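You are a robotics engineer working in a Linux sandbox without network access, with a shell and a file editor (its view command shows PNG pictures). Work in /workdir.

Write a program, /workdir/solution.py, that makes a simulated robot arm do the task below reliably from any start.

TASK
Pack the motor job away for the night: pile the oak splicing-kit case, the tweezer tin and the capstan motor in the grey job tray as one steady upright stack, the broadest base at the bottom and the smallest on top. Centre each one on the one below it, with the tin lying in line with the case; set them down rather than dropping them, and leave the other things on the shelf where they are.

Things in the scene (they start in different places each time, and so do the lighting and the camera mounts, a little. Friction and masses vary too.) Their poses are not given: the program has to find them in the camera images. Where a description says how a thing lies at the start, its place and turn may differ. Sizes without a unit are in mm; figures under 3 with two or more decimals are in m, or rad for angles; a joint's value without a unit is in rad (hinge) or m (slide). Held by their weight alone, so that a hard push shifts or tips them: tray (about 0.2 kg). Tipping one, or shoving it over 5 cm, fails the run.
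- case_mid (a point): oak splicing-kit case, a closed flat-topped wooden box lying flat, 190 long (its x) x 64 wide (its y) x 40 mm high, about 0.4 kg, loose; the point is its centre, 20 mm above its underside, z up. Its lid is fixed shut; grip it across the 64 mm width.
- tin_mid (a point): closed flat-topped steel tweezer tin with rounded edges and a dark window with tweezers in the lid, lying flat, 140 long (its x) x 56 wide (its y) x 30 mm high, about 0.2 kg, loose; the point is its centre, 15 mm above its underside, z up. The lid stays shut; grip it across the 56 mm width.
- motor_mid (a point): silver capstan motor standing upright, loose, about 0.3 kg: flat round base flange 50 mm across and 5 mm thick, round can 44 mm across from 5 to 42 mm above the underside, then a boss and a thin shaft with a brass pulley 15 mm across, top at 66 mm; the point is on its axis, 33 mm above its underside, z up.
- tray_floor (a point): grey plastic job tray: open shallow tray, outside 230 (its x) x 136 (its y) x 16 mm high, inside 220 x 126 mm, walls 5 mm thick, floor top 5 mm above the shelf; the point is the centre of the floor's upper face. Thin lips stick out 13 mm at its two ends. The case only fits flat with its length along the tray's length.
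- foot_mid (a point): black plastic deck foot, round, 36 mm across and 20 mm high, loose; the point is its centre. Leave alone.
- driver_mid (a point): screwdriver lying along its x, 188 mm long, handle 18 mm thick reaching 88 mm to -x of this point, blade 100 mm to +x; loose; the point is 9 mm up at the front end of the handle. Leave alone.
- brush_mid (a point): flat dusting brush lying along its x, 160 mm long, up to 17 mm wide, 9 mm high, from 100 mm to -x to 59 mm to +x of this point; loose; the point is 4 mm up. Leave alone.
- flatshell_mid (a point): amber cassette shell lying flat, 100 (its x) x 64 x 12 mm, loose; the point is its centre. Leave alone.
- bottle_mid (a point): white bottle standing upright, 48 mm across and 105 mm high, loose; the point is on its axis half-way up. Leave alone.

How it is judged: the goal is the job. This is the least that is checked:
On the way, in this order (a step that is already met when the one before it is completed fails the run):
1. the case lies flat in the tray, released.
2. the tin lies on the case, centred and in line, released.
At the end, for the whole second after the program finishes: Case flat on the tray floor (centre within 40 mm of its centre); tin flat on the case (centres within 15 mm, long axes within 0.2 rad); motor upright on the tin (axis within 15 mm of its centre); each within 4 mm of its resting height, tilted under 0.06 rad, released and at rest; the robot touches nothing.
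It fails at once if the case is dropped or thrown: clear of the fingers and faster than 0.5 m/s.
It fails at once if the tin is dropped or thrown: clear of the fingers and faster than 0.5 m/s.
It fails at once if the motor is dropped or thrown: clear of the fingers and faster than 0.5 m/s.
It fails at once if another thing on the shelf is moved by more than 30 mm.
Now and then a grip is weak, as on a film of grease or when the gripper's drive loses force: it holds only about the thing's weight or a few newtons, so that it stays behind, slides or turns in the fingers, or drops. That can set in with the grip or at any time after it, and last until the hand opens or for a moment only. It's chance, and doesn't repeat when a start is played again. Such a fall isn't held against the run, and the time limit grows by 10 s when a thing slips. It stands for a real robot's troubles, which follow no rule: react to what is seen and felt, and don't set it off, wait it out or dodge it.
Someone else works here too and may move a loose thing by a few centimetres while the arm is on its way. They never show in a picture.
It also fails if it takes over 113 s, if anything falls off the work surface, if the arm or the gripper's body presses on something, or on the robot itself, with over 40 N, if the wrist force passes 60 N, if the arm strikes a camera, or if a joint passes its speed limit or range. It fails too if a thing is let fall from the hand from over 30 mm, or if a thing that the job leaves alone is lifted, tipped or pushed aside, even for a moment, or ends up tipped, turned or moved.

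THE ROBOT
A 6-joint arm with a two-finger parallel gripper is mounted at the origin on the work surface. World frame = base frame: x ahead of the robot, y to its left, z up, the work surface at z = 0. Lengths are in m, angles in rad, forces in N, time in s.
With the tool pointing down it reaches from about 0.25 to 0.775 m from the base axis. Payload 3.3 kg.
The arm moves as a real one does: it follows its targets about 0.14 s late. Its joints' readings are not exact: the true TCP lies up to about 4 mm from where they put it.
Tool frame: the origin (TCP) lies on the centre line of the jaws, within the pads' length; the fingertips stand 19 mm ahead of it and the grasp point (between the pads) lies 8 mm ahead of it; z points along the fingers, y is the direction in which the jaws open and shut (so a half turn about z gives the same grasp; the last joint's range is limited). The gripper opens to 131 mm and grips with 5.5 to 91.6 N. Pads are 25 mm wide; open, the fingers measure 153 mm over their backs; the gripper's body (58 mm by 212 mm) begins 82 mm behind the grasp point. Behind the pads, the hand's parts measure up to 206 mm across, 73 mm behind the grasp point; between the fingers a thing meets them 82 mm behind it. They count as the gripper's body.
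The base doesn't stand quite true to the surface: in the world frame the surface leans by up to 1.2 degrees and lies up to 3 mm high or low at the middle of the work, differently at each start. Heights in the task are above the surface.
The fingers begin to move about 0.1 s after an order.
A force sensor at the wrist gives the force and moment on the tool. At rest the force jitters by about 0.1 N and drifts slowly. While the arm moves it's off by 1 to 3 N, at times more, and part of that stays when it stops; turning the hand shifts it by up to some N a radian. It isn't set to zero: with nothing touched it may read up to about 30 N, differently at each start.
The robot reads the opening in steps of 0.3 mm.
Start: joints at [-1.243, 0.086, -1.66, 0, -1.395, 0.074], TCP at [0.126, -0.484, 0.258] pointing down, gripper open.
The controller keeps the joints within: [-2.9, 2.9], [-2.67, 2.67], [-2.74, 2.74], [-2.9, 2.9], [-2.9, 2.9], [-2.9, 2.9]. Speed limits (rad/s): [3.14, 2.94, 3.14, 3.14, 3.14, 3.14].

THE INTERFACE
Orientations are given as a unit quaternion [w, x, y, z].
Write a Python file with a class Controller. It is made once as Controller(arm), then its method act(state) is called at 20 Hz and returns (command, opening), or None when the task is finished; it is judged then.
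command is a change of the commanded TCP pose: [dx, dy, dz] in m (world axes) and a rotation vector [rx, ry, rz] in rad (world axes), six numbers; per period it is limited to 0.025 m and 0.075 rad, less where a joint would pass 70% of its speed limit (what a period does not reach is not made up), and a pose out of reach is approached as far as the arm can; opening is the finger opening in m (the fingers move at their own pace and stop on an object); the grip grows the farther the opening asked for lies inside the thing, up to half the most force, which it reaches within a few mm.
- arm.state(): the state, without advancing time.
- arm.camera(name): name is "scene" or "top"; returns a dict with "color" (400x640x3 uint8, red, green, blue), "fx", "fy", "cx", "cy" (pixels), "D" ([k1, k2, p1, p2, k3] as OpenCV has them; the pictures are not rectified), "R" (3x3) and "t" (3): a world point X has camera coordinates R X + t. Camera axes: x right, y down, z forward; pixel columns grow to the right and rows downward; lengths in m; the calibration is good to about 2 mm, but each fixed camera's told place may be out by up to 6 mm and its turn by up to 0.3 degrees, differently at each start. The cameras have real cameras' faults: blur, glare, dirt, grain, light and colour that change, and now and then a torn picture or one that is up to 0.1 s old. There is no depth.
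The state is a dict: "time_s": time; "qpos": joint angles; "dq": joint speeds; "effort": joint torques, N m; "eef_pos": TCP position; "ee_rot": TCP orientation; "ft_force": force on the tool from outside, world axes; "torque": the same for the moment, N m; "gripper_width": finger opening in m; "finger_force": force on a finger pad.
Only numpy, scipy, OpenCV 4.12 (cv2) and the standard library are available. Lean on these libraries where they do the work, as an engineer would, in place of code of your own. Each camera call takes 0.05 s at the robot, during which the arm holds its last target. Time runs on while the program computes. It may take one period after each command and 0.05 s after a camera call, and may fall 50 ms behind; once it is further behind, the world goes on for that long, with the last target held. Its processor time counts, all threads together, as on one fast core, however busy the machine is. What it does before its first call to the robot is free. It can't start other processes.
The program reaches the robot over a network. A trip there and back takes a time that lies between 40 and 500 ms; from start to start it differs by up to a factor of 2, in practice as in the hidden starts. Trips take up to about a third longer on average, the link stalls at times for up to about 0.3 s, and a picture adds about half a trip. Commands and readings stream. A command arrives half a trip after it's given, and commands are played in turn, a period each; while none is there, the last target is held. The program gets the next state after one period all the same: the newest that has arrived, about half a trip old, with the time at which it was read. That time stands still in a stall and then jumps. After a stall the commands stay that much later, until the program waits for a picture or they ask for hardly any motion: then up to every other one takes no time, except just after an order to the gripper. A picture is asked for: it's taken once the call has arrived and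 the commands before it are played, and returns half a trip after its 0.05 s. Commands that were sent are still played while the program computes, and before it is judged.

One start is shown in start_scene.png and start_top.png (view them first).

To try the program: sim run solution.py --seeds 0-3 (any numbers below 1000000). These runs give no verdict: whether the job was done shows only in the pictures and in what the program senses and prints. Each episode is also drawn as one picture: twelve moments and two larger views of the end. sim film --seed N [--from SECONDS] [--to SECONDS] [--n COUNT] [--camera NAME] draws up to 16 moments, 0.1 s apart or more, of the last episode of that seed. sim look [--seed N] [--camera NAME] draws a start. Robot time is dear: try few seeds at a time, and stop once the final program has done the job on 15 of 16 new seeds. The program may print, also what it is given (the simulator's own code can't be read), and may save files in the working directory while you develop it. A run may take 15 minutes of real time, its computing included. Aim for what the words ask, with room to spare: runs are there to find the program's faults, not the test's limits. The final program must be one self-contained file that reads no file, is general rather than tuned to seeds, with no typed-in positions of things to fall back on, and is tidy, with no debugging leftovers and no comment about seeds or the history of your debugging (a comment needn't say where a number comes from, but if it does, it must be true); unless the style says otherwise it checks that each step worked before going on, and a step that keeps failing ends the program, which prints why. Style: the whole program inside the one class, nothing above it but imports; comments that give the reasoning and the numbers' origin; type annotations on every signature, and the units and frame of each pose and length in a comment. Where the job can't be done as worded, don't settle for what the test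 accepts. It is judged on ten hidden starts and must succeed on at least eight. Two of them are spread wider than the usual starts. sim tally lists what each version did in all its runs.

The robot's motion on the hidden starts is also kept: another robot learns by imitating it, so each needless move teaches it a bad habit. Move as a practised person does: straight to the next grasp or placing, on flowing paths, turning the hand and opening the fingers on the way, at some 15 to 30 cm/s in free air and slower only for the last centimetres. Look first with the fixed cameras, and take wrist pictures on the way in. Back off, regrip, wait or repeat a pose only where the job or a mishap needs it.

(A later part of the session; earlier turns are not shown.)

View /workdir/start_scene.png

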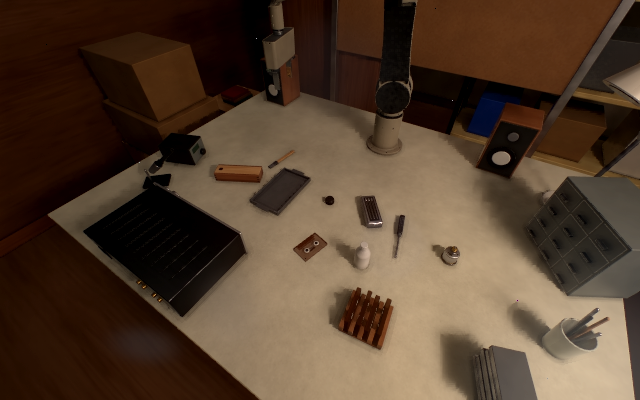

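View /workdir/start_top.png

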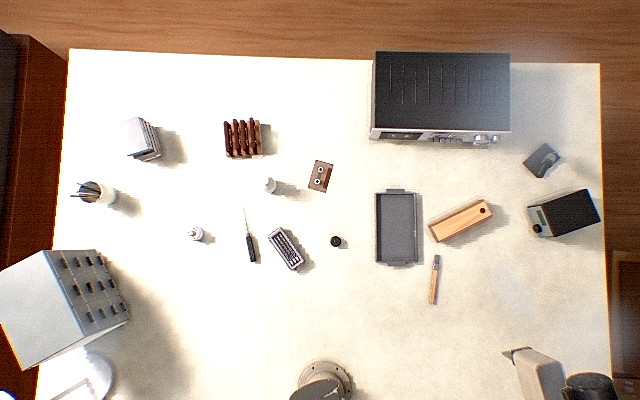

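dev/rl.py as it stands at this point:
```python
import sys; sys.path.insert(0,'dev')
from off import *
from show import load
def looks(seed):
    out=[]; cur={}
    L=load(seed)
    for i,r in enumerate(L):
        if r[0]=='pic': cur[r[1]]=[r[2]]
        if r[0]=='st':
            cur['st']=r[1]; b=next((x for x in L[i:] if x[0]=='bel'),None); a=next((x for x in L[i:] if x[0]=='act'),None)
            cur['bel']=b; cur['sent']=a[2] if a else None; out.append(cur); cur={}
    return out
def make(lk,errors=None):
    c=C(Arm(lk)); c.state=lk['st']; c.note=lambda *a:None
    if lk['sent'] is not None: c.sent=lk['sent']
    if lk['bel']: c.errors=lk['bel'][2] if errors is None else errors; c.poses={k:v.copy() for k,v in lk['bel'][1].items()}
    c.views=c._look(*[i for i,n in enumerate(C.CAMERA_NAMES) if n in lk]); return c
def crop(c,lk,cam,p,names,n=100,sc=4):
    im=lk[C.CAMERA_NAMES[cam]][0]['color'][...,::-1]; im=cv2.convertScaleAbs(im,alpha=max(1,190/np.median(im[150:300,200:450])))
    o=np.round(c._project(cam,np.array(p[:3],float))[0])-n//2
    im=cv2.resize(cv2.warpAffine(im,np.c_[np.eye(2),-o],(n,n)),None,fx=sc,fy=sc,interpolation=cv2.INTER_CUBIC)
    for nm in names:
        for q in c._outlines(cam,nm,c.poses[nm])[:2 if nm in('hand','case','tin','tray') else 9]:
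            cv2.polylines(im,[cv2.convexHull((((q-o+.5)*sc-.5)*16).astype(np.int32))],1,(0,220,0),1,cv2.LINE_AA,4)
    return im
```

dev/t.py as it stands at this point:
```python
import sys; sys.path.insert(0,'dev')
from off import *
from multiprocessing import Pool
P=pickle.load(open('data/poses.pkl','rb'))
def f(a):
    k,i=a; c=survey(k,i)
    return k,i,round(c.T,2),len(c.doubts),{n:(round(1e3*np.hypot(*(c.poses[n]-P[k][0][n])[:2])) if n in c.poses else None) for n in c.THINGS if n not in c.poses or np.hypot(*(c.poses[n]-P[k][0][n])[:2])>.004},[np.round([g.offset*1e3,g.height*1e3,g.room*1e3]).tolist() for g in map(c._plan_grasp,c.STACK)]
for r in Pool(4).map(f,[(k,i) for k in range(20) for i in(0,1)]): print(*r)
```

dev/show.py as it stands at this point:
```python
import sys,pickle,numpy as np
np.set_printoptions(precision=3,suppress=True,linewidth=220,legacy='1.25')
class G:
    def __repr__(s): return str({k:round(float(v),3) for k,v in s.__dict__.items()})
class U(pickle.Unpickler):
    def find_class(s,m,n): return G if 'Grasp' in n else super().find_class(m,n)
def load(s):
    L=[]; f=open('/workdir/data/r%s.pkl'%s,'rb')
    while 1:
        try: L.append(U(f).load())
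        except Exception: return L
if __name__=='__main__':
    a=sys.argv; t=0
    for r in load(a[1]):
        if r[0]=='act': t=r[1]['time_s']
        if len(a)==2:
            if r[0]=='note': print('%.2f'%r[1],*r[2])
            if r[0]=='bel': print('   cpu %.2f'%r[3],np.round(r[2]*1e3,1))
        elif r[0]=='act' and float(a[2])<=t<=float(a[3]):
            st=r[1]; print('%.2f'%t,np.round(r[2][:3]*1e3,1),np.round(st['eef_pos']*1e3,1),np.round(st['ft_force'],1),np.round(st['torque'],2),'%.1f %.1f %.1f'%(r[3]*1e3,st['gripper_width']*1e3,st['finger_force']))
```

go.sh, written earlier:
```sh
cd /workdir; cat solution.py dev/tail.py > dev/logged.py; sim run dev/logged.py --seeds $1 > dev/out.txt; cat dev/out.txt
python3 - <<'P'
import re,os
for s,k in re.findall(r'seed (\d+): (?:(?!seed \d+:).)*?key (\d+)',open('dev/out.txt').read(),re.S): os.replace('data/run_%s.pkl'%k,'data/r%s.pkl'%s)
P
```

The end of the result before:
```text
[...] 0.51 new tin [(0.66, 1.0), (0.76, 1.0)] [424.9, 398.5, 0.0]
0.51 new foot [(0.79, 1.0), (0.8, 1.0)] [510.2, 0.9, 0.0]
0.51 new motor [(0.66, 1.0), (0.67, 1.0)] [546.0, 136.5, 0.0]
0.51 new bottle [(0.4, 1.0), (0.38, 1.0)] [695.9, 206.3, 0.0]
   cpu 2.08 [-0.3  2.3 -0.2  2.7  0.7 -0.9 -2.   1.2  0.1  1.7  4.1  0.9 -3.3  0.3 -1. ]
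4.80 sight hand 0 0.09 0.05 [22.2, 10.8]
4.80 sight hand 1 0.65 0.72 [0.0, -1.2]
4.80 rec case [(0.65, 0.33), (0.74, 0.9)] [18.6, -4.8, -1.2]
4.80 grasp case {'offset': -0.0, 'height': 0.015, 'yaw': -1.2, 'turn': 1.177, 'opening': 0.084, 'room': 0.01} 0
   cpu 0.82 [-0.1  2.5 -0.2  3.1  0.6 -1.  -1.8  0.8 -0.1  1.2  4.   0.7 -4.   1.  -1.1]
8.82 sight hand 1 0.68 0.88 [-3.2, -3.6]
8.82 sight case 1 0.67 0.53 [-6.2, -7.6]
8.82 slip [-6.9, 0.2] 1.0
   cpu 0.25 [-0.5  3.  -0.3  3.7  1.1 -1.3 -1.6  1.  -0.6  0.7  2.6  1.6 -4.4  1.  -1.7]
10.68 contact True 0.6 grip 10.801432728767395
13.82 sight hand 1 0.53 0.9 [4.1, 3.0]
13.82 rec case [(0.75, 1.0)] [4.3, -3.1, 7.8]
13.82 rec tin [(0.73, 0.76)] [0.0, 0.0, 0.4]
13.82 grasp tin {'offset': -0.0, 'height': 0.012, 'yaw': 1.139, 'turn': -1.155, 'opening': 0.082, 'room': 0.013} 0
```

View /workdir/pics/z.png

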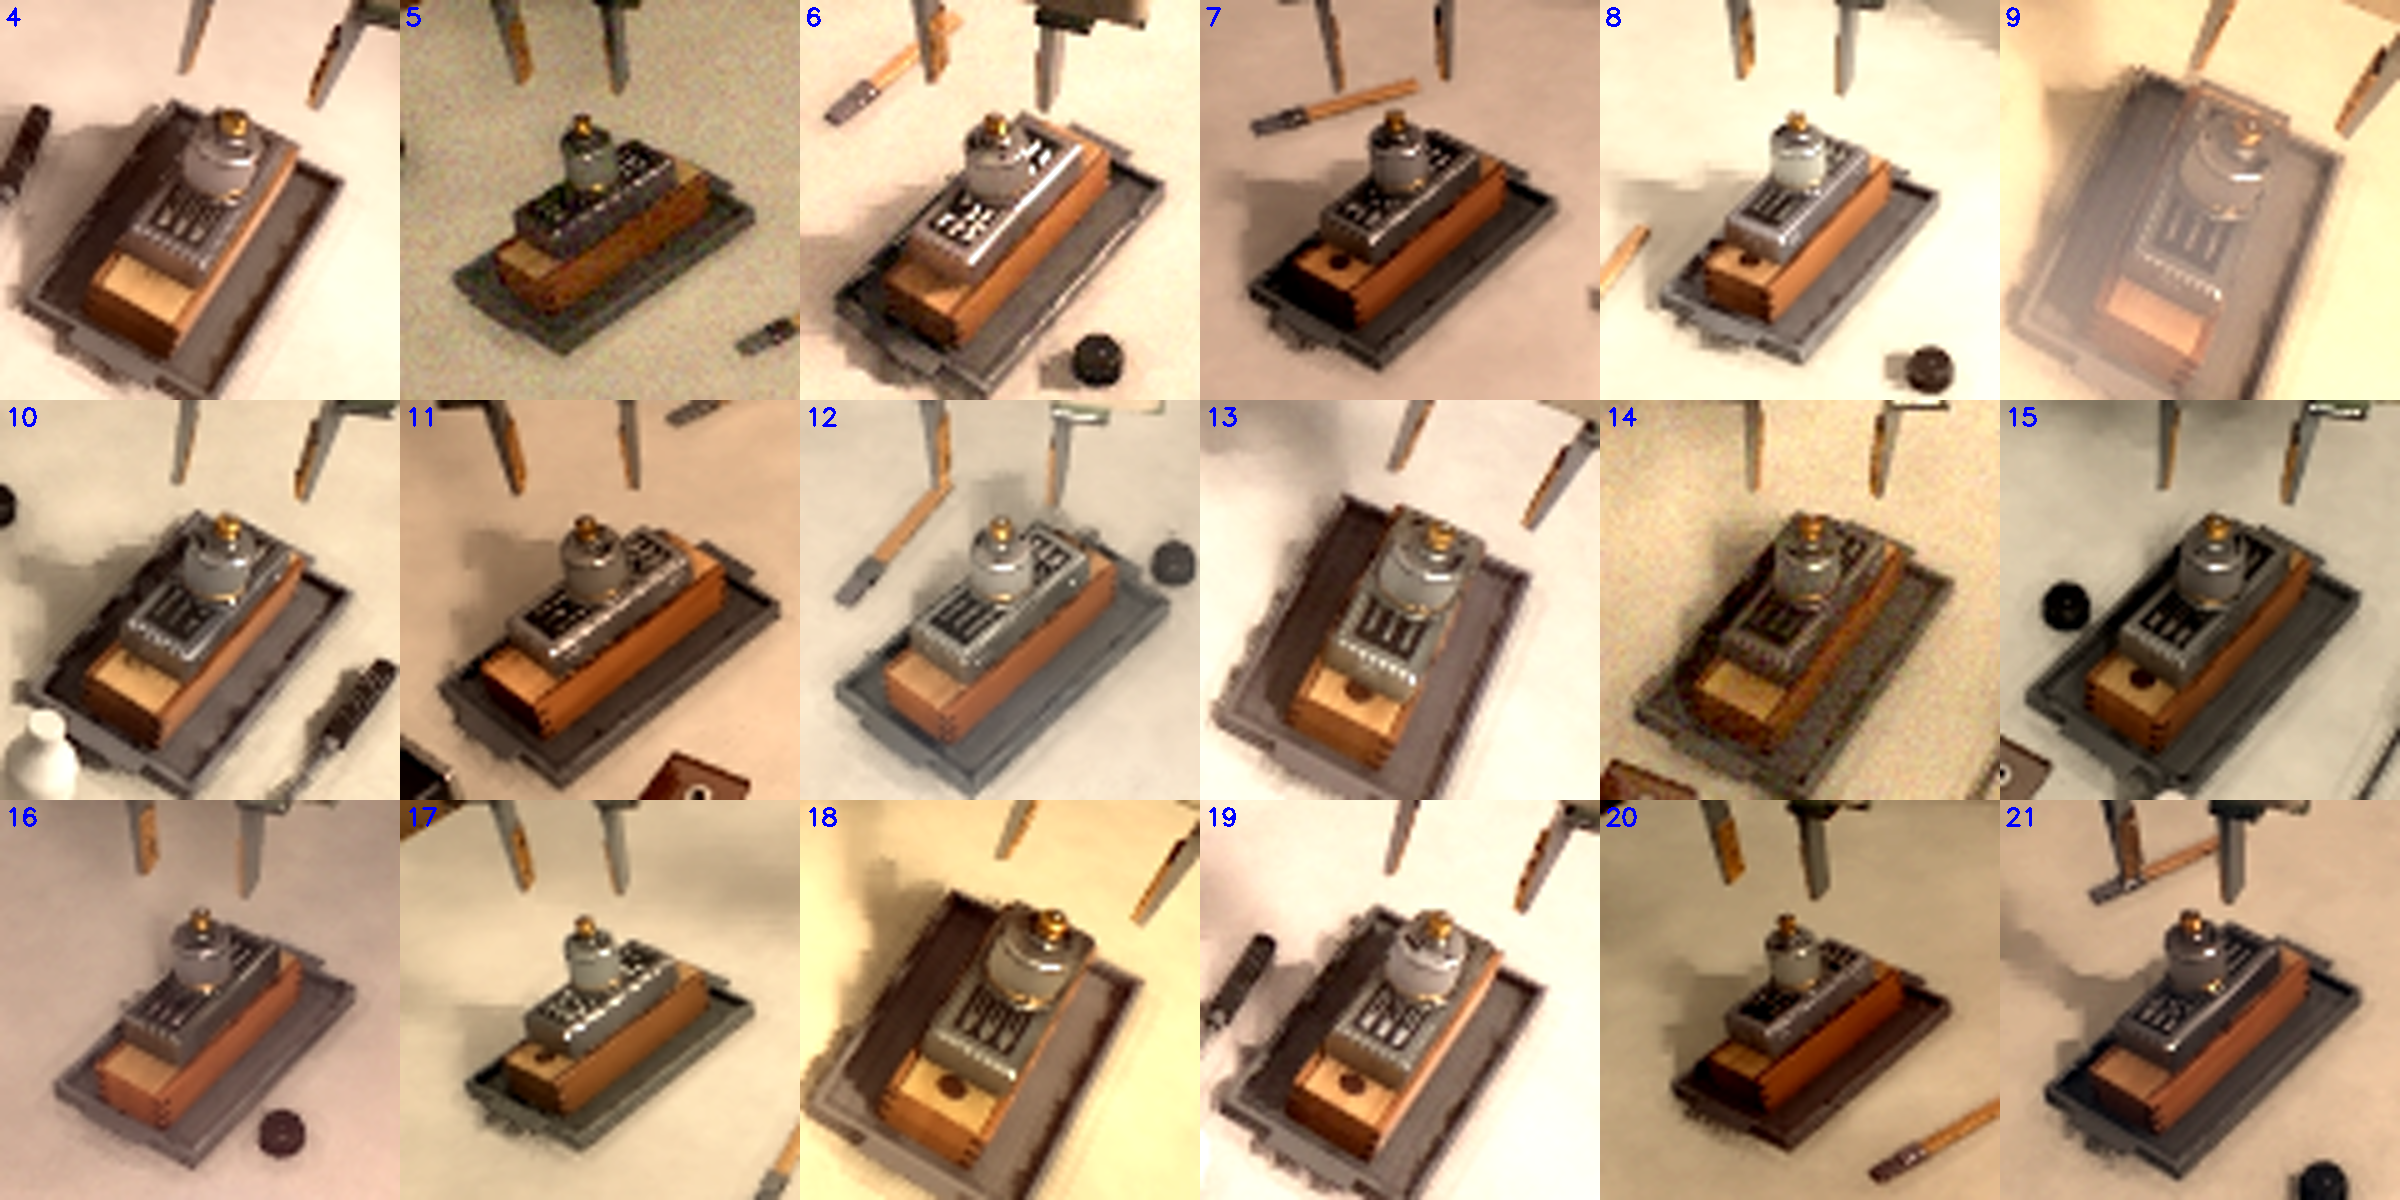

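```bash
cd /workdir; export OPENBLAS_NUM_THREADS=1; cat > dev/t.py <<'E'
import sys; sys.path.insert(0,'dev')
from rl import *
from multiprocessing import Pool
def f(s):
    LK=looks(s); E=LK[-1]['bel'][2]; out=[]
    for lk in LK[1:]:
        c=make(lk,E); g=c._sight(c.views[-1],'hand',c.poses['hand'],7); h=c.poses['hand']
        out.append([1e3*(lk['st']['eef_pos'][2]-lk['sent'][2]),np.abs(lk['st']['dq']).max()*100,*(g.pixel-c._project(1,h[:3]+[0,0,.155])[0])])
    return np.array(out[:7])
R=np.array(Pool(4).map(f,range(4,22)))
for s,r in zip(range(4,22),R): print(s,' | '.join('%.1f %.0f %.1f'%(a[0],a[1],a[3]) for a in r))
print(R.mean(0),R.std(0))
for s in(5,7):
    LK=looks(s); E=LK[-1]['bel'][2]
    for i,lk in enumerate(LK):
        c=make(lk,E); print(s,i,[(v.camera,np.round(1e3*g.point[:2],1).tolist(),round(g.share,1)) for v in c.views for g in [c._sight(v,'foot',c.poses['foot'],3)]])
E
python3 dev/t.py; python3 dev/show.py 15 9.5 10.6 | cut -c1-130
```

```text
4 0.7 0 -0.1 | 1.8 1 -0.3 | 1.6 1 -0.5 | 1.4 1 -0.3 | 1.8 1 -0.5 | 1.5 1 -0.6 | -0.2 0 0.2
5 0.8 1 0.1 | 2.2 1 -0.6 | 1.6 1 0.0 | 2.2 1 -0.2 | 1.7 0 0.2 | 1.8 1 0.2 | -0.1 0 0.1
6 0.6 0 0.2 | 1.1 1 0.1 | 2.6 2 -0.1 | 2.3 1 -0.7 | 0.8 1 -0.0 | 1.1 1 0.2 | -0.2 0 0.2
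7 0.6 0 -0.5 | 2.4 1 -0.2 | 1.2 1 -0.2 | 1.4 1 -0.0 | 2.5 2 -0.1 | 2.1 1 0.1 | -0.3 1 0.3
8 0.6 1 0.1 | 1.4 1 -0.2 | 1.1 1 -0.5 | 1.7 1 -0.4 | 1.8 1 0.3 | 2.7 2 -0.5 | -0.4 0 -0.1
9 0.5 0 -0.5 | 2.1 1 -0.6 | 2.0 1 -0.2 | 1.8 1 -0.3 | 1.0 1 -0.2 | 1.9 1 -0.3 | -0.1 0 0.0
10 0.7 0 -1.1 | 1.3 0 -0.2 | 2.3 1 -0.2 | 2.8 1 -0.3 | 1.7 1 -0.3 | 1.2 1 -0.3 | -0.3 1 0.4
11 0.9 1 0.1 | 1.7 1 -0.1 | 1.0 1 -0.0 | 1.9 1 -0.3 | 2.0 2 -0.2 | 1.8 1 -0.1 | -0.1 0 0.2
12 0.7 1 0.4 | 2.0 1 0.0 | 1.5 1 -0.2 | 1.6 1 -0.3 | 1.8 1 0.3 | 1.3 1 0.2 | -0.1 1 0.3
13 0.5 0 -0.3 | 1.4 1 -0.0 | 0.9 1 -0.6 | 1.4 1 -0.3 | 1.8 3 -0.1 | 1.9 1 -0.3 | -0.1 0 0.1
14 0.6 1 -0.0 | 2.0 1 -0.3 | 1.1 1 -0.2 | 1.0 0 -0.1 | 0.7 1 0.1 | 1.2 1 -0.1 | -0.2 0 0.2
15 0.6 0 0.1 | 0.5 0 0.2 | -0.5 1 0.4 | 1.7 1 -0.1 | 1.4 1 -0.5 | 1.4 1 -0.1 | 2.0 1 0.1
16 0.6 1 -0.4 | 2.1 2 -1.2 | 1.4 1 0.0 | 1.2 1 -0.1 | 1.3 1 0.1 | 3.0 1 0.0 | -0.3 0 0.3
17 0.7 1 0.0 | 1.5 1 -0.2 | 1.1 1 0.1 | 2.0 1 -0.1 | 0.9 1 -0.0 | 0.8 1 -0.1 | -0.1 0 0.1
18 0.5 0 -0.3 | 1.9 1 -0.3 | 1.6 1 -0.3 | 1.7 1 -0.1 | 1.0 1 -0.4 | 1.2 1 -0.1 | -0.1 0 0.2
19 0.6 0 -0.0 | 1.6 0 -0.1 | 1.7 1 0.1 | 1.5 1 -0.2 | 2.3 1 -0.1 | 1.2 2 0.1 | -0.2 0 0.3
20 0.4 0 0.2 | 1.8 1 -0.3 | 2.0 2 -0.4 | 1.7 1 -0.5 | 1.1 1 -0.2 | 1.0 1 -0.4 | -0.1 1 -0.2
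21 0.6 1 -0.1 | 3.1 2 -0.5 | 1.7 1 -0.3 | 1.9 1 -0.2 | 1.3 1 0.0 | 1.2 1 -0.2 | -0.2 0 0.3
[[ 0.626  0.474  0.137 -0.126]
 [ 1.778  0.923  0.017 -0.266]
 [ 1.432  0.986  0.167 -0.181]
 [ 1.733  0.99  -0.077 -0.252]
 [ 1.504  1.054  0.016 -0.089]
 [ 1.572  0.998 -0.03  -0.13 ]
 [-0.061  0.371 -0.061  0.166]] [[0.103 0.189 0.215 0.336]
 [0.55  0.433 0.325 0.297]
 [0.662 0.324 0.338 0.242]
 [0.406 0.277 0.364 0.155]
 [0.506 0.57  0.242 0.222]
 [0.572 0.292 0.23  0.231]
 [0.509 0.216 0.225 0.143]]
5 0 [(0, [473.4, 4.1], 1.0), (1, [475.8, 5.4], 0.8)]
5 1 [(0, [472.8, -1.8], 0.1), (1, [474.4, 5.7], 0.6)]
5 2 [(1, [473.6, 3.5], 1.0)]
5 3 [(1, [473.5, 3.4], 1.0)]
5 4 [(1, [473.6, 3.4], 1.0)]
5 5 [(1, [473.7, 3.4], 1.0)]
5 6 [(1, [473.7, 3.5], 1.0)]
5 7 [(1, [473.7, 3.3], 1.0)]
7 0 [(0, [397.4, -18.9], 1.0), (1, [399.9, -17.5], 0.7)]
7 1 [(0, [384.7, -27.2], 0.2), (1, [394.7, -23.0], 0.2)]
7 2 [(1, [398.1, -18.8], 1.0)]
7 3 [(1, [397.7, -18.4], 1.0)]
7 4 [(1, [398.2, -18.8], 1.0)]
7 5 [(1, [398.2, -18.6], 1.0)]
7 6 [(1, [398.1, -18.6], 1.0)]
7 7 [(1, [398.1, -18.6], 1.0)]
9.52 [544.8 304.2  83. ] [563.9 389.6  48.7] [-1.6 -0.7  0.6] [-0.08  0.01 -0.06] 54.0 63.7 33.5
9.57 [541.5 290.5  83.1] [564.7 390.2  51. ] [-2.  -1.5 -0.2] [-0.07 -0.03 -0.05] 54.0 63.7 33.5
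9.62 [538.3 276.9  83.2] [565.1 390.5  52.3] [-1.9 -0.7 -1. ] [-0.01 -0.08 -0.04] 54.0 63.7 33.5
9.67 [535.  263.3  83.3] [564.9 390.3  54. ] [-1.6 -0.6 -2.7] [ 0.05 -0.17 -0.07] 54.0 63.7 33.5
9.72 [531.7 249.7  83.3] [564.1 389.7  57.5] [-1.1 -1.5 -1.8] [ 0.02 -0.14 -0.07] 54.0 63.5 33.5
9.75 [528.9 238.1  83.3] [563.7 389.4  61.2] [-1.5 -2.2  1. ] [-0.05 -0.07 -0.06] 54.0 60.9 0.0
9.80 [526.8 229.3  83.3] [564.2 388.5  68.7] [ 0.6 -0.   2.7] [ 0.09 -0.1  -0.05] 54.0 56.4 0.0
9.85 [525.4 223.2  83.3] [564.5 385.4  75.7] [1.  1.8 4.3] [ 0.14 -0.14 -0.05] 54.0 55.0 0.0
9.89 [524.5 219.8  83.3] [563.6 380.1  80.1] [1.  0.8 3.8] [ 0.14 -0.17 -0.05] 54.0 54.4 0.0
9.94 [524.2 218.4  83.3] [560.6 370.4  83.4] [-1.   1.4  4.1] [ 0.06 -0.09 -0.05] 54.0 54.1 0.0
10.00 [524.2 218.4  83.3] [556.7 356.6  85.2] [0.7 1.7 2.7] [ 0.01 -0.07 -0.05] 90.0 54.1 0.0
10.05 [524.2 218.4  83.3] [553.6 343.8  85.9] [1.4 0.3 2.6] [ 0.01 -0.12 -0.05] 90.0 54.1 0.0
10.08 [524.2 218.4  83.3] [551.5 334.8  86.2] [-0.4 -0.8  3.5] [ 0.   -0.1  -0.04] 90.0 54.1 0.0
10.17 [524.2 218.4  83.3] [546.1 311.9  86.7] [-2.  -5.2  1.6] [-0.02 -0.08 -0.03] 90.0 53.9 0.0
10.22 [524.2 218.4  83.3] [542.4 295.9  87. ] [-2.7 -1.7  3.8] [-0.02 -0.12 -0.04] 90.0 53.9 0.0
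10.28 [524.2 218.4  83.3] [539.3 282.2  87.2] [-3.2 -1.9  3.3] [-0.02 -0.1  -0.04] 90.0 53.9 0.0
10.33 [524.2 218.4  83.3] [535.7 266.3  87.4] [-2.8 -1.3  1.7] [-0.04 -0.09 -0.04] 90.0 53.9 0.0
10.38 [524.2 218.4  83.3] [532.6 253.5  87.4] [-3.3 -0.9  2.6] [-0.09 -0.1  -0.02] 90.0 53.9 0.0
10.43 [524.2 218.4  83.3] [529.9 242.3  87.6] [-2.2 -1.5  2.7] [-0.11 -0.07 -0.03] 90.0 53.9 0.0
10.48 [524.2 218.4  83.3] [527.7 233.4  87.7] [-2.9 -2.6  3. ] [-0.13 -0.09 -0.02] 90.0 53.9 0.0
10.53 [524.2 218.4  83.3] [526.3 227.1  87.9] [-3.4 -2.3  2.6] [-0.13 -0.06 -0.02] 90.0 53.9 0.0
10.58 [524.2 218.4  83.3] [525.5 223.2  88. ] [-2.4 -1.9  3.1] [-0.1  -0.09 -0.02] 90.0 53.9 0.0
```

```bash
cd /workdir && cat -n solution.py | sed -n 1,430p
```

```bash
cd /workdir && cat -n solution.py | sed -n 430,900p
```

```bash
cd /workdir && cat dev/go.sh dev/tail.py dev/ed.py dev/show.py; sim tally
```

```text
     1	from collections.abc import Callable, Generator, Iterable, Sequence
     2	from dataclasses import dataclass
     3	from typing import Any
     4	
     5	import cv2
     6	import numpy as np
     7	from scipy import fft
     8	from scipy.ndimage import convolve1d
     9	from scipy.optimize import approx_fprime, least_squares
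    10	from scipy.spatial.transform import Rotation
    11	
    12	
    13	class Controller:
    14	    """Stacks the case, the tin and the motor in the job tray.
    15	
    16	    Every thing is found by matching the edges of a small 3-D model in the two fixed cameras. The
    17	    same sightings, and those of the robot's own hand, correct the cameras' mounts and give the
    18	    shelf's lean. The hand takes one picture just above each grasp and each placing: that shows
    19	    whether something was moved or has slipped, and whether the layer before sits well.
    20	
    21	    Frames and units (m, rad, N and s unless said otherwise):
    22	    - base frame: the robot's own. A "TCP pose" is [x, y, z, lean about x, lean about y, yaw] in it.
    23	    - shelf frame: the base frame, leaned and lifted so that the shelf is z = 0. A "pose" is
    24	      [x, y, z, yaw] in it: for a thing, of the middle of its underside and its long axis; for the
    25	      hand, of the point between the fingertips and the tool's x axis.
    26	    """
    27	
    28	    # A motion yields one command per period and may return a result.
    29	    Motion = Generator[np.ndarray, None, Any]
    30	
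    31	    class Stop(Exception):
    32	        """The job cannot go on; the message says why."""
    33	
    34	    @dataclass
    35	    class View:
    36	        """One picture, reduced to its edges."""
    37	        camera: int
    38	        edges: dict[int, np.ndarray]  # by shrink factor, 1 or 2
    39	
    40	    @dataclass
    41	    class Sighting:
    42	        """Where one picture shows a model."""
    43	        camera: int
    44	        point: np.ndarray  # the model's middle, m: shelf frame, or base frame for the hand
    45	        yaw: float  # rad, shelf frame
    46	        pixel: np.ndarray  # where that point shows, px
    47	        weight: np.ndarray  # 2x2, turns an error in px into standard deviations
    48	        score: float  # likeness of the part in view: 0 for none, about 0.7 for a clean match
    49	        share: float  # how much of the model's edges is in view, 0 to 1
    50	        site: int = -1  # index of the resting place seen; -1 for the hand
    51	
    52	    @dataclass
    53	    class Grasp:
    54	        """How a thing is taken and turned."""
    55	        offset: float  # hand from the thing's middle along the tool's x, m
    56	        height: float  # fingertips above the thing's underside, m
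    57	        yaw: float  # of the hand at the grasp, rad, shelf frame
    58	        turn: float  # of the hand from the grasp to the placing, rad
    59	        opening: float  # of the fingers around the thing, m
    60	        room: float  # least clearance of the hand at the grasp and the placing, m
    61	
    62	    # A model is a list of upright prisms, drawn in order. In mm, in the thing's own frame: centre
    63	    # x and y, length, width, corner radius, bottom, top. Then, on a scale of 0 to 255: the top's
    64	    # grey in the top camera and in the scene camera (metal looks brighter from above), the side's
    65	    # grey, and the warmth (red over blue). Outer sizes are the task's; surface details and shades
    66	    # were read from camera pictures.
    67	    THINGS = {
    68	        "tray": [(0, 0, 230, 136, 0, 0, 5, 120, 110, 80, 0),  # floor
    69	                 (121.5, 0, 13, 62, 0, 13, 15, 125, 110, 80, 0),  # lips
    70	                 (-121.5, 0, 13, 62, 0, 13, 15, 125, 110, 80, 0),
    71	                 (0, 65.5, 230, 5, 0, 0, 16, 105, 105, 90, 0),  # walls
    72	                 (0, -65.5, 230, 5, 0, 0, 16, 105, 105, 90, 0),
    73	                 (112.5, 0, 5, 136, 0, 0, 16, 105, 105, 90, 0),
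    74	                 (-112.5, 0, 5, 136, 0, 0, 16, 105, 105, 90, 0)],
    75	        "case": [(0, 0, 190, 64, 0, 0, 40, 75, 85, 95, 50),
    76	                 (0, 0, 190, 51, 0, 40, 40, 175, 150, 150, 60),  # lid
    77	                 (74, 0, 18, 18, 9, 40, 40, 150, 125, 110, 50),  # its hole, faint, at either end
    78	                 (-74, 0, 18, 18, 9, 40, 40, 150, 125, 110, 50)],
    79	        "tin": [(0, 0, 140, 56, 8, 0, 27, 100, 105, 75, 0),
    80	                (0, 0, 132, 50, 3, 27, 30, 215, 100, 105, 0),  # lid
    81	                (0, 0, 118, 35, 0, 30, 30, 50, 45, 45, 5),  # window
    82	                (0, 0, 106, 5, 0, 30, 30, 160, 90, 90, 5),  # tweezers
    83	                (0, 11, 106, 5, 0, 30, 30, 160, 90, 90, 5),
    84	                (0, -11, 106, 5, 0, 30, 30, 160, 90, 90, 5)],
    85	        "motor": [(0, 0, 50, 50, 25, 0, 5, 90, 65, 80, 10),  # flange
    86	                  (0, 0, 44, 44, 22, 5, 42, 170, 110, 130, 5),  # can
    87	                  (0, 0, 20, 20, 10, 42, 47, 80, 90, 60, 10),  # boss
    88	                  (0, 0, 15, 15, 7.5, 55, 66, 150, 120, 80, 55)],  # pulley
    89	        "shell": [(0, 0, 100, 64, 0, 0, 12, 110, 90, 70, 35),
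    90	                  (21, 0, 19, 22, 9, 12, 12, 170, 140, 140, 15),  # hubs
    91	                  (-21, 0, 19, 22, 9, 12, 12, 170, 140, 140, 15),
    92	                  (21, 0, 9, 12, 4, 12, 12, 90, 80, 80, 15),  # their holes
    93	                  (-21, 0, 9, 12, 4, 12, 12, 90, 80, 80, 15)],
    94	        "driver": [(-44, 0, 88, 18, 4, 4, 18, 45, 45, 35, 0),  # handle
    95	                   (50, 0, 100, 6, 0, 7, 11, 130, 130, 110, 0)],  # blade
    96	        "brush": [(-45, 0, 110, 16, 0, 0, 7, 160, 150, 120, 60),  # handle
    97	                  (35, 0, 48, 17, 0, 0, 9, 110, 90, 80, 0)],  # head
    98	        "foot": [(0, 0, 36, 36, 18, 0, 20, 35, 35, 25, 0)],
    99	        "bottle": [(0, 0, 48, 48, 24, 0, 62, 160, 160, 160, 10),
   100	                   (0, 0, 35, 35, 17.5, 62, 77, 160, 160, 160, 10),  # shoulder
   101	                   (0, 0, 21, 21, 10.5, 80, 105, 240, 240, 160, 10)],  # cap
   102	    }
   103	    # The same for the robot, from the fingertips up, as fitted to pictures of it. The hand's
   104	    # housing is the calibration mark; the arm (turned with joint 1) only hides things.
   105	    ROBOT = {
   106	        "hand": [(0, 0, 55, 210, 14, 103, 205, 190, 185, 160, 17),
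   107	                 (0, 0, 51, 208, 10, 205, 205, 165, 145, 100, 8),  # top plate
   108	                 (0, 0, 46, 46, 23, 225, 310, 160, 160, 160, 17)],  # neck
   109	        "arm": [(0, 50, 105, 150, 10, 300, 400),  # wrist
   110	                (-235, 42, 470, 70, 0, 330, 520)],  # forearm
   111	    }
   112	    ROUND = ("motor", "foot", "bottle")  # no yaw to find
   113	    ONE_WAY = ("driver", "brush")  # the others look the same after half a turn
   114	    # The bottle and the hand are about as light as the shelf, so the lamp decides which side of
   115	    # their outline is darker: the sign of their edges gets this lower weight.
   116	    SIGN_WEIGHT = {"bottle": 0.4, "hand": 0.5}
   117	
   118	    STACK = ("case", "tin", "motor")
   119	    SUPPORT = {"case": "tray", "tin": "case", "motor": "tin"}
   120	    SEAT = {"tray": 0.005, "case": 0.040, "tin": 0.030}  # bearing face above the underside, m
   121	    WIDTH = {"case": 0.064, "tin": 0.056, "motor": 0.044}  # between the pads, m
   122	    # Fingertips above the underside, m. The lowest clears the shelf and the motor's flange with
   123	    # room for errors; the others clear low neighbours and leave 16 mm or more of pad on the thing.
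   124	    GRIP_HEIGHTS = {"case": (0.015, 0.019, 0.023), "tin": (0.012, 0.015), "motor": (0.015, 0.019, 0.023)}
   125	    GRIP_SHIFT = {"case": 0.036, "tin": 0.024, "motor": 0.0}  # farthest grasp from the middle, m
   126	    CENTRED = 0.008  # a layer farther off than this is set again, m; about half of what is allowed
   127	    TRIES = 5  # grasps per thing
   128	
   129	    TOP, SCENE = 0, 1
   130	    CAMERA_NAMES = ("top", "scene")
   131	    AREA = (0.22, 0.88, -0.54, 0.54)  # x and y range searched: the open part of the shelf, m
   132	    PIVOT = np.array([0.48, 0.0, 0.0])  # the middle of the work, about which the shelf leans, m
   133	    # Standard deviations of the errors that are estimated, from the bounds the task gives: per
   134	    # camera its turn (rad) and place (m, with the arm's own error), then the shelf's lean (rad)
   135	    # and height (m).
   136	    ERROR_SPREAD = np.array(([0.003] * 3 + [0.004] * 3) * 2 + [0.012, 0.012, 0.0025])
   137	
   138	    PERIOD = 0.05  # s
   139	    TIP = 0.019  # fingertips ahead of the TCP, m
   140	    SPEED = 0.28  # in free air, m/s
   141	    TURN_SPEED = 1.2  # rad/s; with joint 1 turning too, joint 6 stays under 70 % of its limit
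   142	    HOVER = 0.020  # open fingertips above a thing while it is checked, m
   143	    # A carried thing above its seat while both are checked, m: clear of the tray's rim, but a
   144	    # little less than the pads overlap it, so that if it slides out now it stays between them.
   145	    HOLD = {"case": 0.021, "tin": 0.015, "motor": 0.022}
   146	    GRIP_RATE = 35000.0  # measured: pad force per m that the opening asked for lies inside, N/m
   147	    WEAK = 20.0  # a pad force under this, with 30 N or more asked for, is a failing grip, N
   148	
   149	    def __init__(self, arm: Any) -> None:
   150	        cv2.setNumThreads(1)
   151	        self.arm = arm
   152	        self.parts = {**self.THINGS, **self.ROBOT}
   153	        self.prisms = {name: [self._prism(part) for part in parts] for name, parts in self.parts.items()}
   154	        self.height = {name: max(part[6] for part in parts) / 1000 for name, parts in self.parts.items()}  # m
   155	        self.told: dict[int, dict[str, np.ndarray]] = {}  # calibration as the robot gives it
   156	        self.errors = np.zeros(len(self.ERROR_SPREAD))
   157	        self.mounts: dict[int, tuple[np.ndarray, np.ndarray]] = {}  # shelf frame to camera frame
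   158	        self.sightings: list[Controller.Sighting] = []
   159	        self.sites: list[np.ndarray] = []  # x and y of every resting place seen, m, shelf frame
   160	        self.site_of: dict[str, int] = {}
   161	        self.poses: dict[str, np.ndarray] = {}  # of the things and the robot's parts, shelf frame
   162	        self.doubts: list[np.ndarray] = []  # other poses that may be the bottle's, shelf frame
   163	        # What the robot has felt, as misfits (standard deviations) given the errors and the sites.
   164	        self.ties: list[Callable[[np.ndarray, np.ndarray], float]] = []
   165	        self.unchecked: dict[str, np.ndarray] = {}  # set down and not seen since: TCP pose then, base frame
   166	        self.held: str | None = None
   167	        self.state: dict[str, Any] = {}
   168	        self.sent = np.zeros(6)  # commanded TCP pose, base frame
   169	        self.opening = 0.131  # commanded, m
   170	        self.job = self._job()
   171	
   172	    def act(self, state: dict[str, Any]) -> tuple[np.ndarray, float] | None:
   173	        self.state = state
   174	        try:
   175	            return next(self.job), self.opening
   176	        except StopIteration:
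   177	            print("Done: the case, the tin and the motor are stacked in the tray.")
   178	        except self.Stop as reason:
   179	            print(f"Stopped: {reason}.")
   180	        return None
   181	
   182	    # ---------------------------------------------------------------------------- the job
   183	
   184	    def _job(self) -> Motion:
   185	        """Works on the lowest layer that is out of place until the stack is seen to be right."""
   186	        self.sent = self._measured()
   187	        self._survey()
   188	        tries = dict.fromkeys(self.STACK, 0)
   189	        while True:
   190	            name = self._next_layer()
   191	            if name is None:
   192	                yield from self._rise()
   193	                yield from self._check(self._look(self.SCENE))
   194	                if self._next_layer() is None:
   195	                    return
   196	                continue
   197	            grasp = self._plan_grasp(name)
   198	            yield from self._travel(self._hand_on(self.poses[name], grasp, self.height[name] + self.HOVER), grasp.opening)
   199	            # The top camera sees little under the arm; once is enough to tie it to the hand.
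   200	            views = self._look(self.SCENE) if any(tries.values()) else self._look(self.TOP, self.SCENE)
   201	            yield from self._check(views, name)
   202	            if self._next_layer() != name:
   203	                continue
   204	            tries[name] += 1
   205	            if tries[name] > self.TRIES:
   206	                raise self.Stop(f"the {name} is still not in place after {self.TRIES} tries")
   207	            grasp = self._plan_grasp(name)
   208	            if not (yield from self._transfer(name, grasp)):
   209	                print(f"The {name} got away from the fingers; looking for it.")
   210	                yield from self._recover(name)
   211	
   212	    def _next_layer(self) -> str | None:
   213	        """The lowest thing that does not sit centred, and in line, on its support."""
   214	        for name, above in zip(self.STACK, (*self.STACK[1:], None)):
   215	            # A layer that already carries the next is held only to the task's own bounds.
   216	            covered = above is not None and self._sits(above, 0.03, np.pi)
   217	            if not self._sits(name, *((0.015, 0.2) if covered else (self.CENTRED, 0.1))):
   218	                if covered:
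   219	                    raise self.Stop(f"the {name} has shifted under the {above}")
   220	                return name
   221	        return None
   222	
   223	    def _sits(self, name: str, distance: float, angle: float) -> bool:
   224	        """Whether a thing is on its seat, to within a distance (m) and an angle (rad)."""
   225	        error = self.poses[name] - self._seat(name)
   226	        return bool(abs(error[2]) < 0.002 and np.hypot(*error[:2]) < distance
   227	                    and (name in self.ROUND or abs(self._wrap(error[3])) < angle))
   228	
   229	    def _seat(self, name: str) -> np.ndarray:
   230	        """The pose (shelf frame) a thing should have on its support as that lies now."""
   231	        support = self.SUPPORT[name]
   232	        return self.poses[support] + [0, 0, self.SEAT[support], 0]
   233	
   234	    def _hand_on(self, pose: np.ndarray, grasp: Grasp, height: float, turn: float = 0.0) -> np.ndarray:
   235	        """The hand's pose at a grasp, turned by turn (rad), height (m) over pose; shelf frame."""
   236	        yaw = grasp.yaw + turn
   237	        return np.r_[self._transform(np.array([grasp.offset, 0, height]), np.r_[pose[:3], yaw]), yaw]
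   238	
   239	    def _hand_at_seat(self, name: str, grasp: Grasp) -> np.ndarray:
   240	        """The hand's pose (shelf frame) that puts the held thing on its seat."""
   241	        seat = self._seat(name)
   242	        turn = grasp.turn if name in self.ROUND else grasp.turn + self._wrap(seat[3] - grasp.yaw - grasp.turn)
   243	        return self._hand_on(seat, grasp, grasp.height, turn)
   244	
   245	    def _in_hand(self, grasp: Grasp) -> np.ndarray:
   246	        """The pose (shelf frame) of the held thing if it has not slipped."""
   247	        hand = self._hand(self.sent)
   248	        return np.r_[self._transform(np.array([-grasp.offset, 0, -grasp.height]), hand), hand[3]]
   249	
   250	    def _transfer(self, name: str, grasp: Grasp) -> Motion:
   251	        """Takes a thing from under the hovering hand to its seat; returns False if it gets away."""
   252	        if grasp.room < -0.003:  # beyond what the estimates can be off by
   253	            raise self.Stop(f"there is no room for the fingers around the {name}")
   254	        pose = self.poses[name].copy()
   255	        at_grasp = self._hand_on(pose, grasp, grasp.height)
   256	        yield from self._travel(self._hand_on(pose, grasp, self.height[name] + self.HOVER), grasp.opening, down_to=at_grasp)
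   257	        for _ in range(3):
   258	            if not (yield from self._grip(name)):
   259	                return False
   260	            self.site_of.pop(name, None)
   261	            self.held, taken = name, self._measured()
   262	            if self.state["finger_force"] > self.WEAK and (yield from self._carry(name, grasp)):
   263	                return (yield from self._place(name, grasp, taken, pose[2]))
   264	            if self._lost() or self._hand(self.sent)[2] > at_grasp[2] + 0.02:
   265	                return False
   266	            # The grip failed before the thing was really lifted, and opening the hand clears that.
   267	            print(f"The grip on the {name} is weak; gripping again.")
   268	            self.held, self.opening = None, grasp.opening
   269	            for tcp in self._smooth([self.sent, self._tcp(at_grasp)], [0.1], 0.2):
   270	                yield self._command(tcp)
   271	            deadline = self.state["time_s"] + 2.0
   272	            while self.state["gripper_width"] < self.WIDTH[name] + 0.003 and self.state["time_s"] < deadline:
   273	                yield np.zeros(6)
   274	        raise self.Stop(f"the gripper keeps failing to squeeze the {name}")
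   275	
   276	    def _grip(self, name: str) -> Motion:
   277	        """Closes the fingers; returns whether they stopped at the thing's width."""
   278	        width = self.WIDTH[name]
   279	        self.opening = width - 0.010  # well inside: the full 46 N, which also squares the thing up
   280	        touches, deadline = 0, self.state["time_s"] + 2.0
   281	        while touches < 4 and self.state["time_s"] < deadline:
   282	            yield np.zeros(6)
   283	            if self.state["finger_force"] > 40 and abs(self.state["gripper_width"] - width) < 0.003:
   284	                break
   285	            touches += self.state["finger_force"] > 0.5 or self.state["gripper_width"] < width - 0.004
   286	        return abs(self.state["gripper_width"] - width) < 0.003
   287	
   288	    def _carry(self, name: str, grasp: Grasp) -> Motion:
   289	        """Brings the held thing to just above its seat; returns whether it got there."""
   290	        self.poses[name] = self._in_hand(grasp)
   291	        # 0.7 mm inside is about 30 N: still firm, and a reading from which the grip can be eased.
   292	        goal = self._hand_at_seat(name, grasp) + [0, 0, self.HOLD[name], 0]
   293	        return (yield from self._travel(goal, self.state["gripper_width"] - 0.0007))
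   294	
   295	    def _place(self, name: str, grasp: Grasp, taken: np.ndarray, level: float) -> Motion:
   296	        """Checks the held thing and its seat, sets it down and lets go; returns False if it gets away.
   297	
   298	        It was gripped at the TCP pose taken (base frame), lying level (m) above the shelf.
   299	        """
   300	        self.poses[name] = self._in_hand(grasp)
   301	        views = self._look(self.SCENE)
   302	        if self._lost():
   303	            return False
   304	        self._calibrate(views)
   305	        self._follow(views)
   306	        shift, drop = self._slip(views[0], name, grasp)
   307	        weak = self.state["finger_force"] < self.WEAK
   308	        if not weak:
   309	            # At 11 N the pads (friction about 1.1) slide at some 25 N, which caps the force if the
   310	            # thing lands early. A grasp off the middle needs more against the thing's tipping.
   311	            self.opening += max(0.0, self.state["finger_force"] - 11 - 250 * abs(grasp.offset)) / self.GRIP_RATE
   312	        margin = self.HOLD[name] if weak else min(0.003 + drop, self.HOLD[name])
   313	        if not (yield from self._set_down(self._hand_at_seat(name, grasp) - np.r_[shift, 0, 0], margin)):
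   314	            return False
   315	        landed, seat_level = self._measured(), self._seat(name)[2]
   316	        if not (weak or drop):
   317	            # The hand is as high over the thing as at the grasp, which tells how the shelf leans.
   318	            self.ties.append(lambda errors, _: (self._hand(landed, errors)[2] - seat_level
   319	                                                - self._hand(taken, errors)[2] + level) / 0.0015)
   320	        self.poses[name] = np.r_[self._in_hand(grasp)[:2] + shift, seat_level, self.sent[5]]
   321	        self.unchecked[name] = landed
   322	        self.held, self.opening = None, grasp.opening
   323	        yield from self._wait(0.15)  # the fingers start 0.1 s after the order
   324	        return True
   325	
   326	    def _slip(self, view: View, name: str, grasp: Grasp) -> tuple[np.ndarray, float]:
   327	        """How far the held thing has slid in x and y, and how much lower it may hang (m, shelf frame)."""
   328	        pose = self.poses[name] = self._in_hand(grasp)
   329	        seen = self._sight(view, name, self._scan([view], name, [pose], (0.021, 0.021), [pose[3]], 1)[0][1], 2)
   330	        shift = seen.point[:2] - pose[:2]
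   331	        if seen.score < 0.3:  # turned in the fingers, perhaps
   332	            return np.zeros(2), self.HOLD[name]
   333	        if np.hypot(*shift) < 0.008:  # half hidden by the hand, it is not seen any better than this
   334	            return np.zeros(2), 0.0
   335	        # One picture cannot tell a thing that hangs lower from one that is nearer to the camera.
   336	        # Sliding down is the likelier; the pads allow the rest only along their own length.
   337	        sight, along = self._eye(view.camera) - seen.point, np.array([np.cos(pose[3]), np.sin(pose[3])])
   338	        per_drop = sight[:2] / sight[2]
   339	        drop = max(0.001, shift @ per_drop / (per_drop @ per_drop))
   340	        return along * ((shift - drop * per_drop) @ along), drop
   341	
   342	    def _set_down(self, goal: np.ndarray, margin: float) -> Motion:
   343	        """Lowers the hand to goal (shelf frame), feeling its way over the last margin (m).
   344	
   345	        Returns False if the thing gets away. The arm gives only 1 mm to about 12 N and is felt some
   346	        0.4 s late, so while feeling, the order never runs more than 3 mm ahead of the reading.
   347	        """
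   348	        name, hanging = self.held, self.state["ft_force"][2]
   349	        target = self._tcp(goal)
   350	        near = target + [0, 0, margin, 0, 0, 0]
   351	        lined_up = np.r_[near[:2], max(near[2], self.sent[2] - 0.006), near[3:]]
   352	        path = iter(self._smooth([self.sent, lined_up, near], [0.1, 0.08], 0.3))
   353	        deadline = self.state["time_s"] + 12.0
   354	        while not self._lost():
   355	            z = self._measured()[2]
   356	            # A touch well above the seat may be one end of a tilted thing: press that flat first.
   357	            if self.state["ft_force"][2] - hanging > (2.5 if z < target[2] + 0.004 else 14.0):
   358	                yield self._command(np.r_[self.sent[:2], z - 0.0008, self.sent[3:]])
   359	                return True
   360	            if z < target[2] - 0.009 or self.state["time_s"] > deadline:
   361	                if self.state["finger_force"] < 8:  # it has slid down the pads and stands already
   362	                    return True
   363	                raise self.Stop(f"the {name} finds nothing to rest on")
   364	            creep = np.clip(z - 0.003, self.sent[2] - 0.0006, self.sent[2])
   365	            yield self._command(next(path, np.r_[self.sent[:2], creep, self.sent[3:]]))
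   366	        return False
   367	
   368	    def _lost(self) -> bool:
   369	        """Whether the thing that the fingers should be holding has left them."""
   370	        return self.held is not None and self.state["finger_force"] < 0.5
   371	
   372	    def _recover(self, name: str) -> Motion:
   373	        """Finds a thing that was missed or dropped, and whatever it has knocked."""
   374	        if self.held:
   375	            self.poses[name] = np.r_[self.poses[name][:2], 0.0, self.poses[name][3]]
   376	        self.held, self.opening = None, self.WIDTH[name] + 0.026
   377	        yield from self._wait(0.15)
   378	        yield from self._rise()
   379	        yield from self._search(name)
   380	
   381	    def _rise(self) -> Motion:
   382	        """Lifts the empty hand straight up, clear of the stack and of what lies under it."""
   383	        hand = self._hand(self.sent)
   384	        tops = [self.poses[name][2] + self.height[name] for name in self.STACK
   385	                if np.hypot(*(self.poses[name][:2] - hand[:2])) < 0.12]
   386	        yield from self._travel(np.r_[hand[:2], max(hand[2], max(tops, default=0.0) + 0.03), hand[3]])
   387	
   388	    # ---------------------------------------------------------------------------- planning
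   389	
   390	    def _plan_grasp(self, name: str) -> Grasp:
   391	        """The grasp with good clearance, at the thing and at its seat, for the least turning."""
   392	        pose, seat, now = self.poses[name], self._seat(name), self.sent[5]
   393	        if name in self.ROUND:
   394	            pairs = [(yaw, turn) for yaw in now + np.radians(np.arange(-120, 121, 15))
   395	                     for turn in (0.0, self._wrap(seat[3] - yaw))]
   396	        else:
   397	            pairs = [(yaw, self._wrap(seat[3] - yaw) + flip)
   398	                     for yaw in now + self._wrap(pose[3] - now) + np.array([-np.pi, 0, np.pi])
   399	                     for flip in (-np.pi, 0, np.pi)]
   400	        # Joint 6 is joint 1 less the yaw; 2.6 leaves room to its limit of 2.9.
   401	        pairs = [(yaw, turn) for yaw, turn in pairs if abs(yaw - np.arctan2(pose[1], pose[0])) < 2.6
   402	                 and abs(yaw + turn - np.arctan2(seat[1], seat[0])) < 2.6]
   403	        if name not in self.ROUND:
   404	            pairs = [min(pairs, key=lambda pair: abs(pair[0] - now) + abs(pair[1]))]
   405	        offsets = np.arange(-self.GRIP_SHIFT[name], self.GRIP_SHIFT[name] + 0.001, 0.006)
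   406	        yaw, turn, offset, height = np.array([(*pair, offset, height) for pair in pairs for offset in offsets
   407	                                              for height in self.GRIP_HEIGHTS[name]]).T
   408	        ends = ((pose, yaw), (seat, yaw + turn))
   409	
   410	        # Drawbacks, counted as m of clearance given up.
   411	        cost = 0.15 * np.abs(offset) + 0.25 * (height - height.min()) + 0.001 * (np.abs(yaw - now) + np.abs(turn))
   412	        if name in self.ROUND:
   413	            cost += 0.002 * np.sin(yaw + turn - seat[3]) ** 2  # jaws across the tin centre it best
   414	            for place, heading in ends:  # and a finger should not hide it from the scene camera
   415	                sight = self._eye(self.SCENE) - place[:3]
   416	                cost += 0.003 * np.sin(heading - np.arctan2(sight[1], sight[0])) ** 2
   417	
   418	        points = self._obstacles(name)
   419	        options = []
   420	        for gap in (0.013, 0.010, 0.007, 0.005):  # between each pad and the thing, m
   421	            half = self.WIDTH[name] / 2 + gap
   422	            # The fingers, their carriers and the body, from the task's sizes.
   423	            boxes = [(0.0125, half + 0.011, 0.0), (0.029, half + 0.038, 0.084), (0.029, 0.106, 0.093)]
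   424	            room = np.full(len(yaw), gap)
   425	            for place, heading in ends:
   426	                # What is no higher than the support is passed at the grip's height anyway.
   427	                near = (points[:, 2] > place[2] + 0.001) & (np.hypot(*(points[:, :2] - place[:2]).T)
   428	                                                            < np.where(points[:, 2] > 0.07, 0.17, 0.09))
   429	                hands = np.column_stack([place[0] + offset * np.cos(heading), place[1] + offset * np.sin(heading),
   430	                                         place[2] + height, heading])
```

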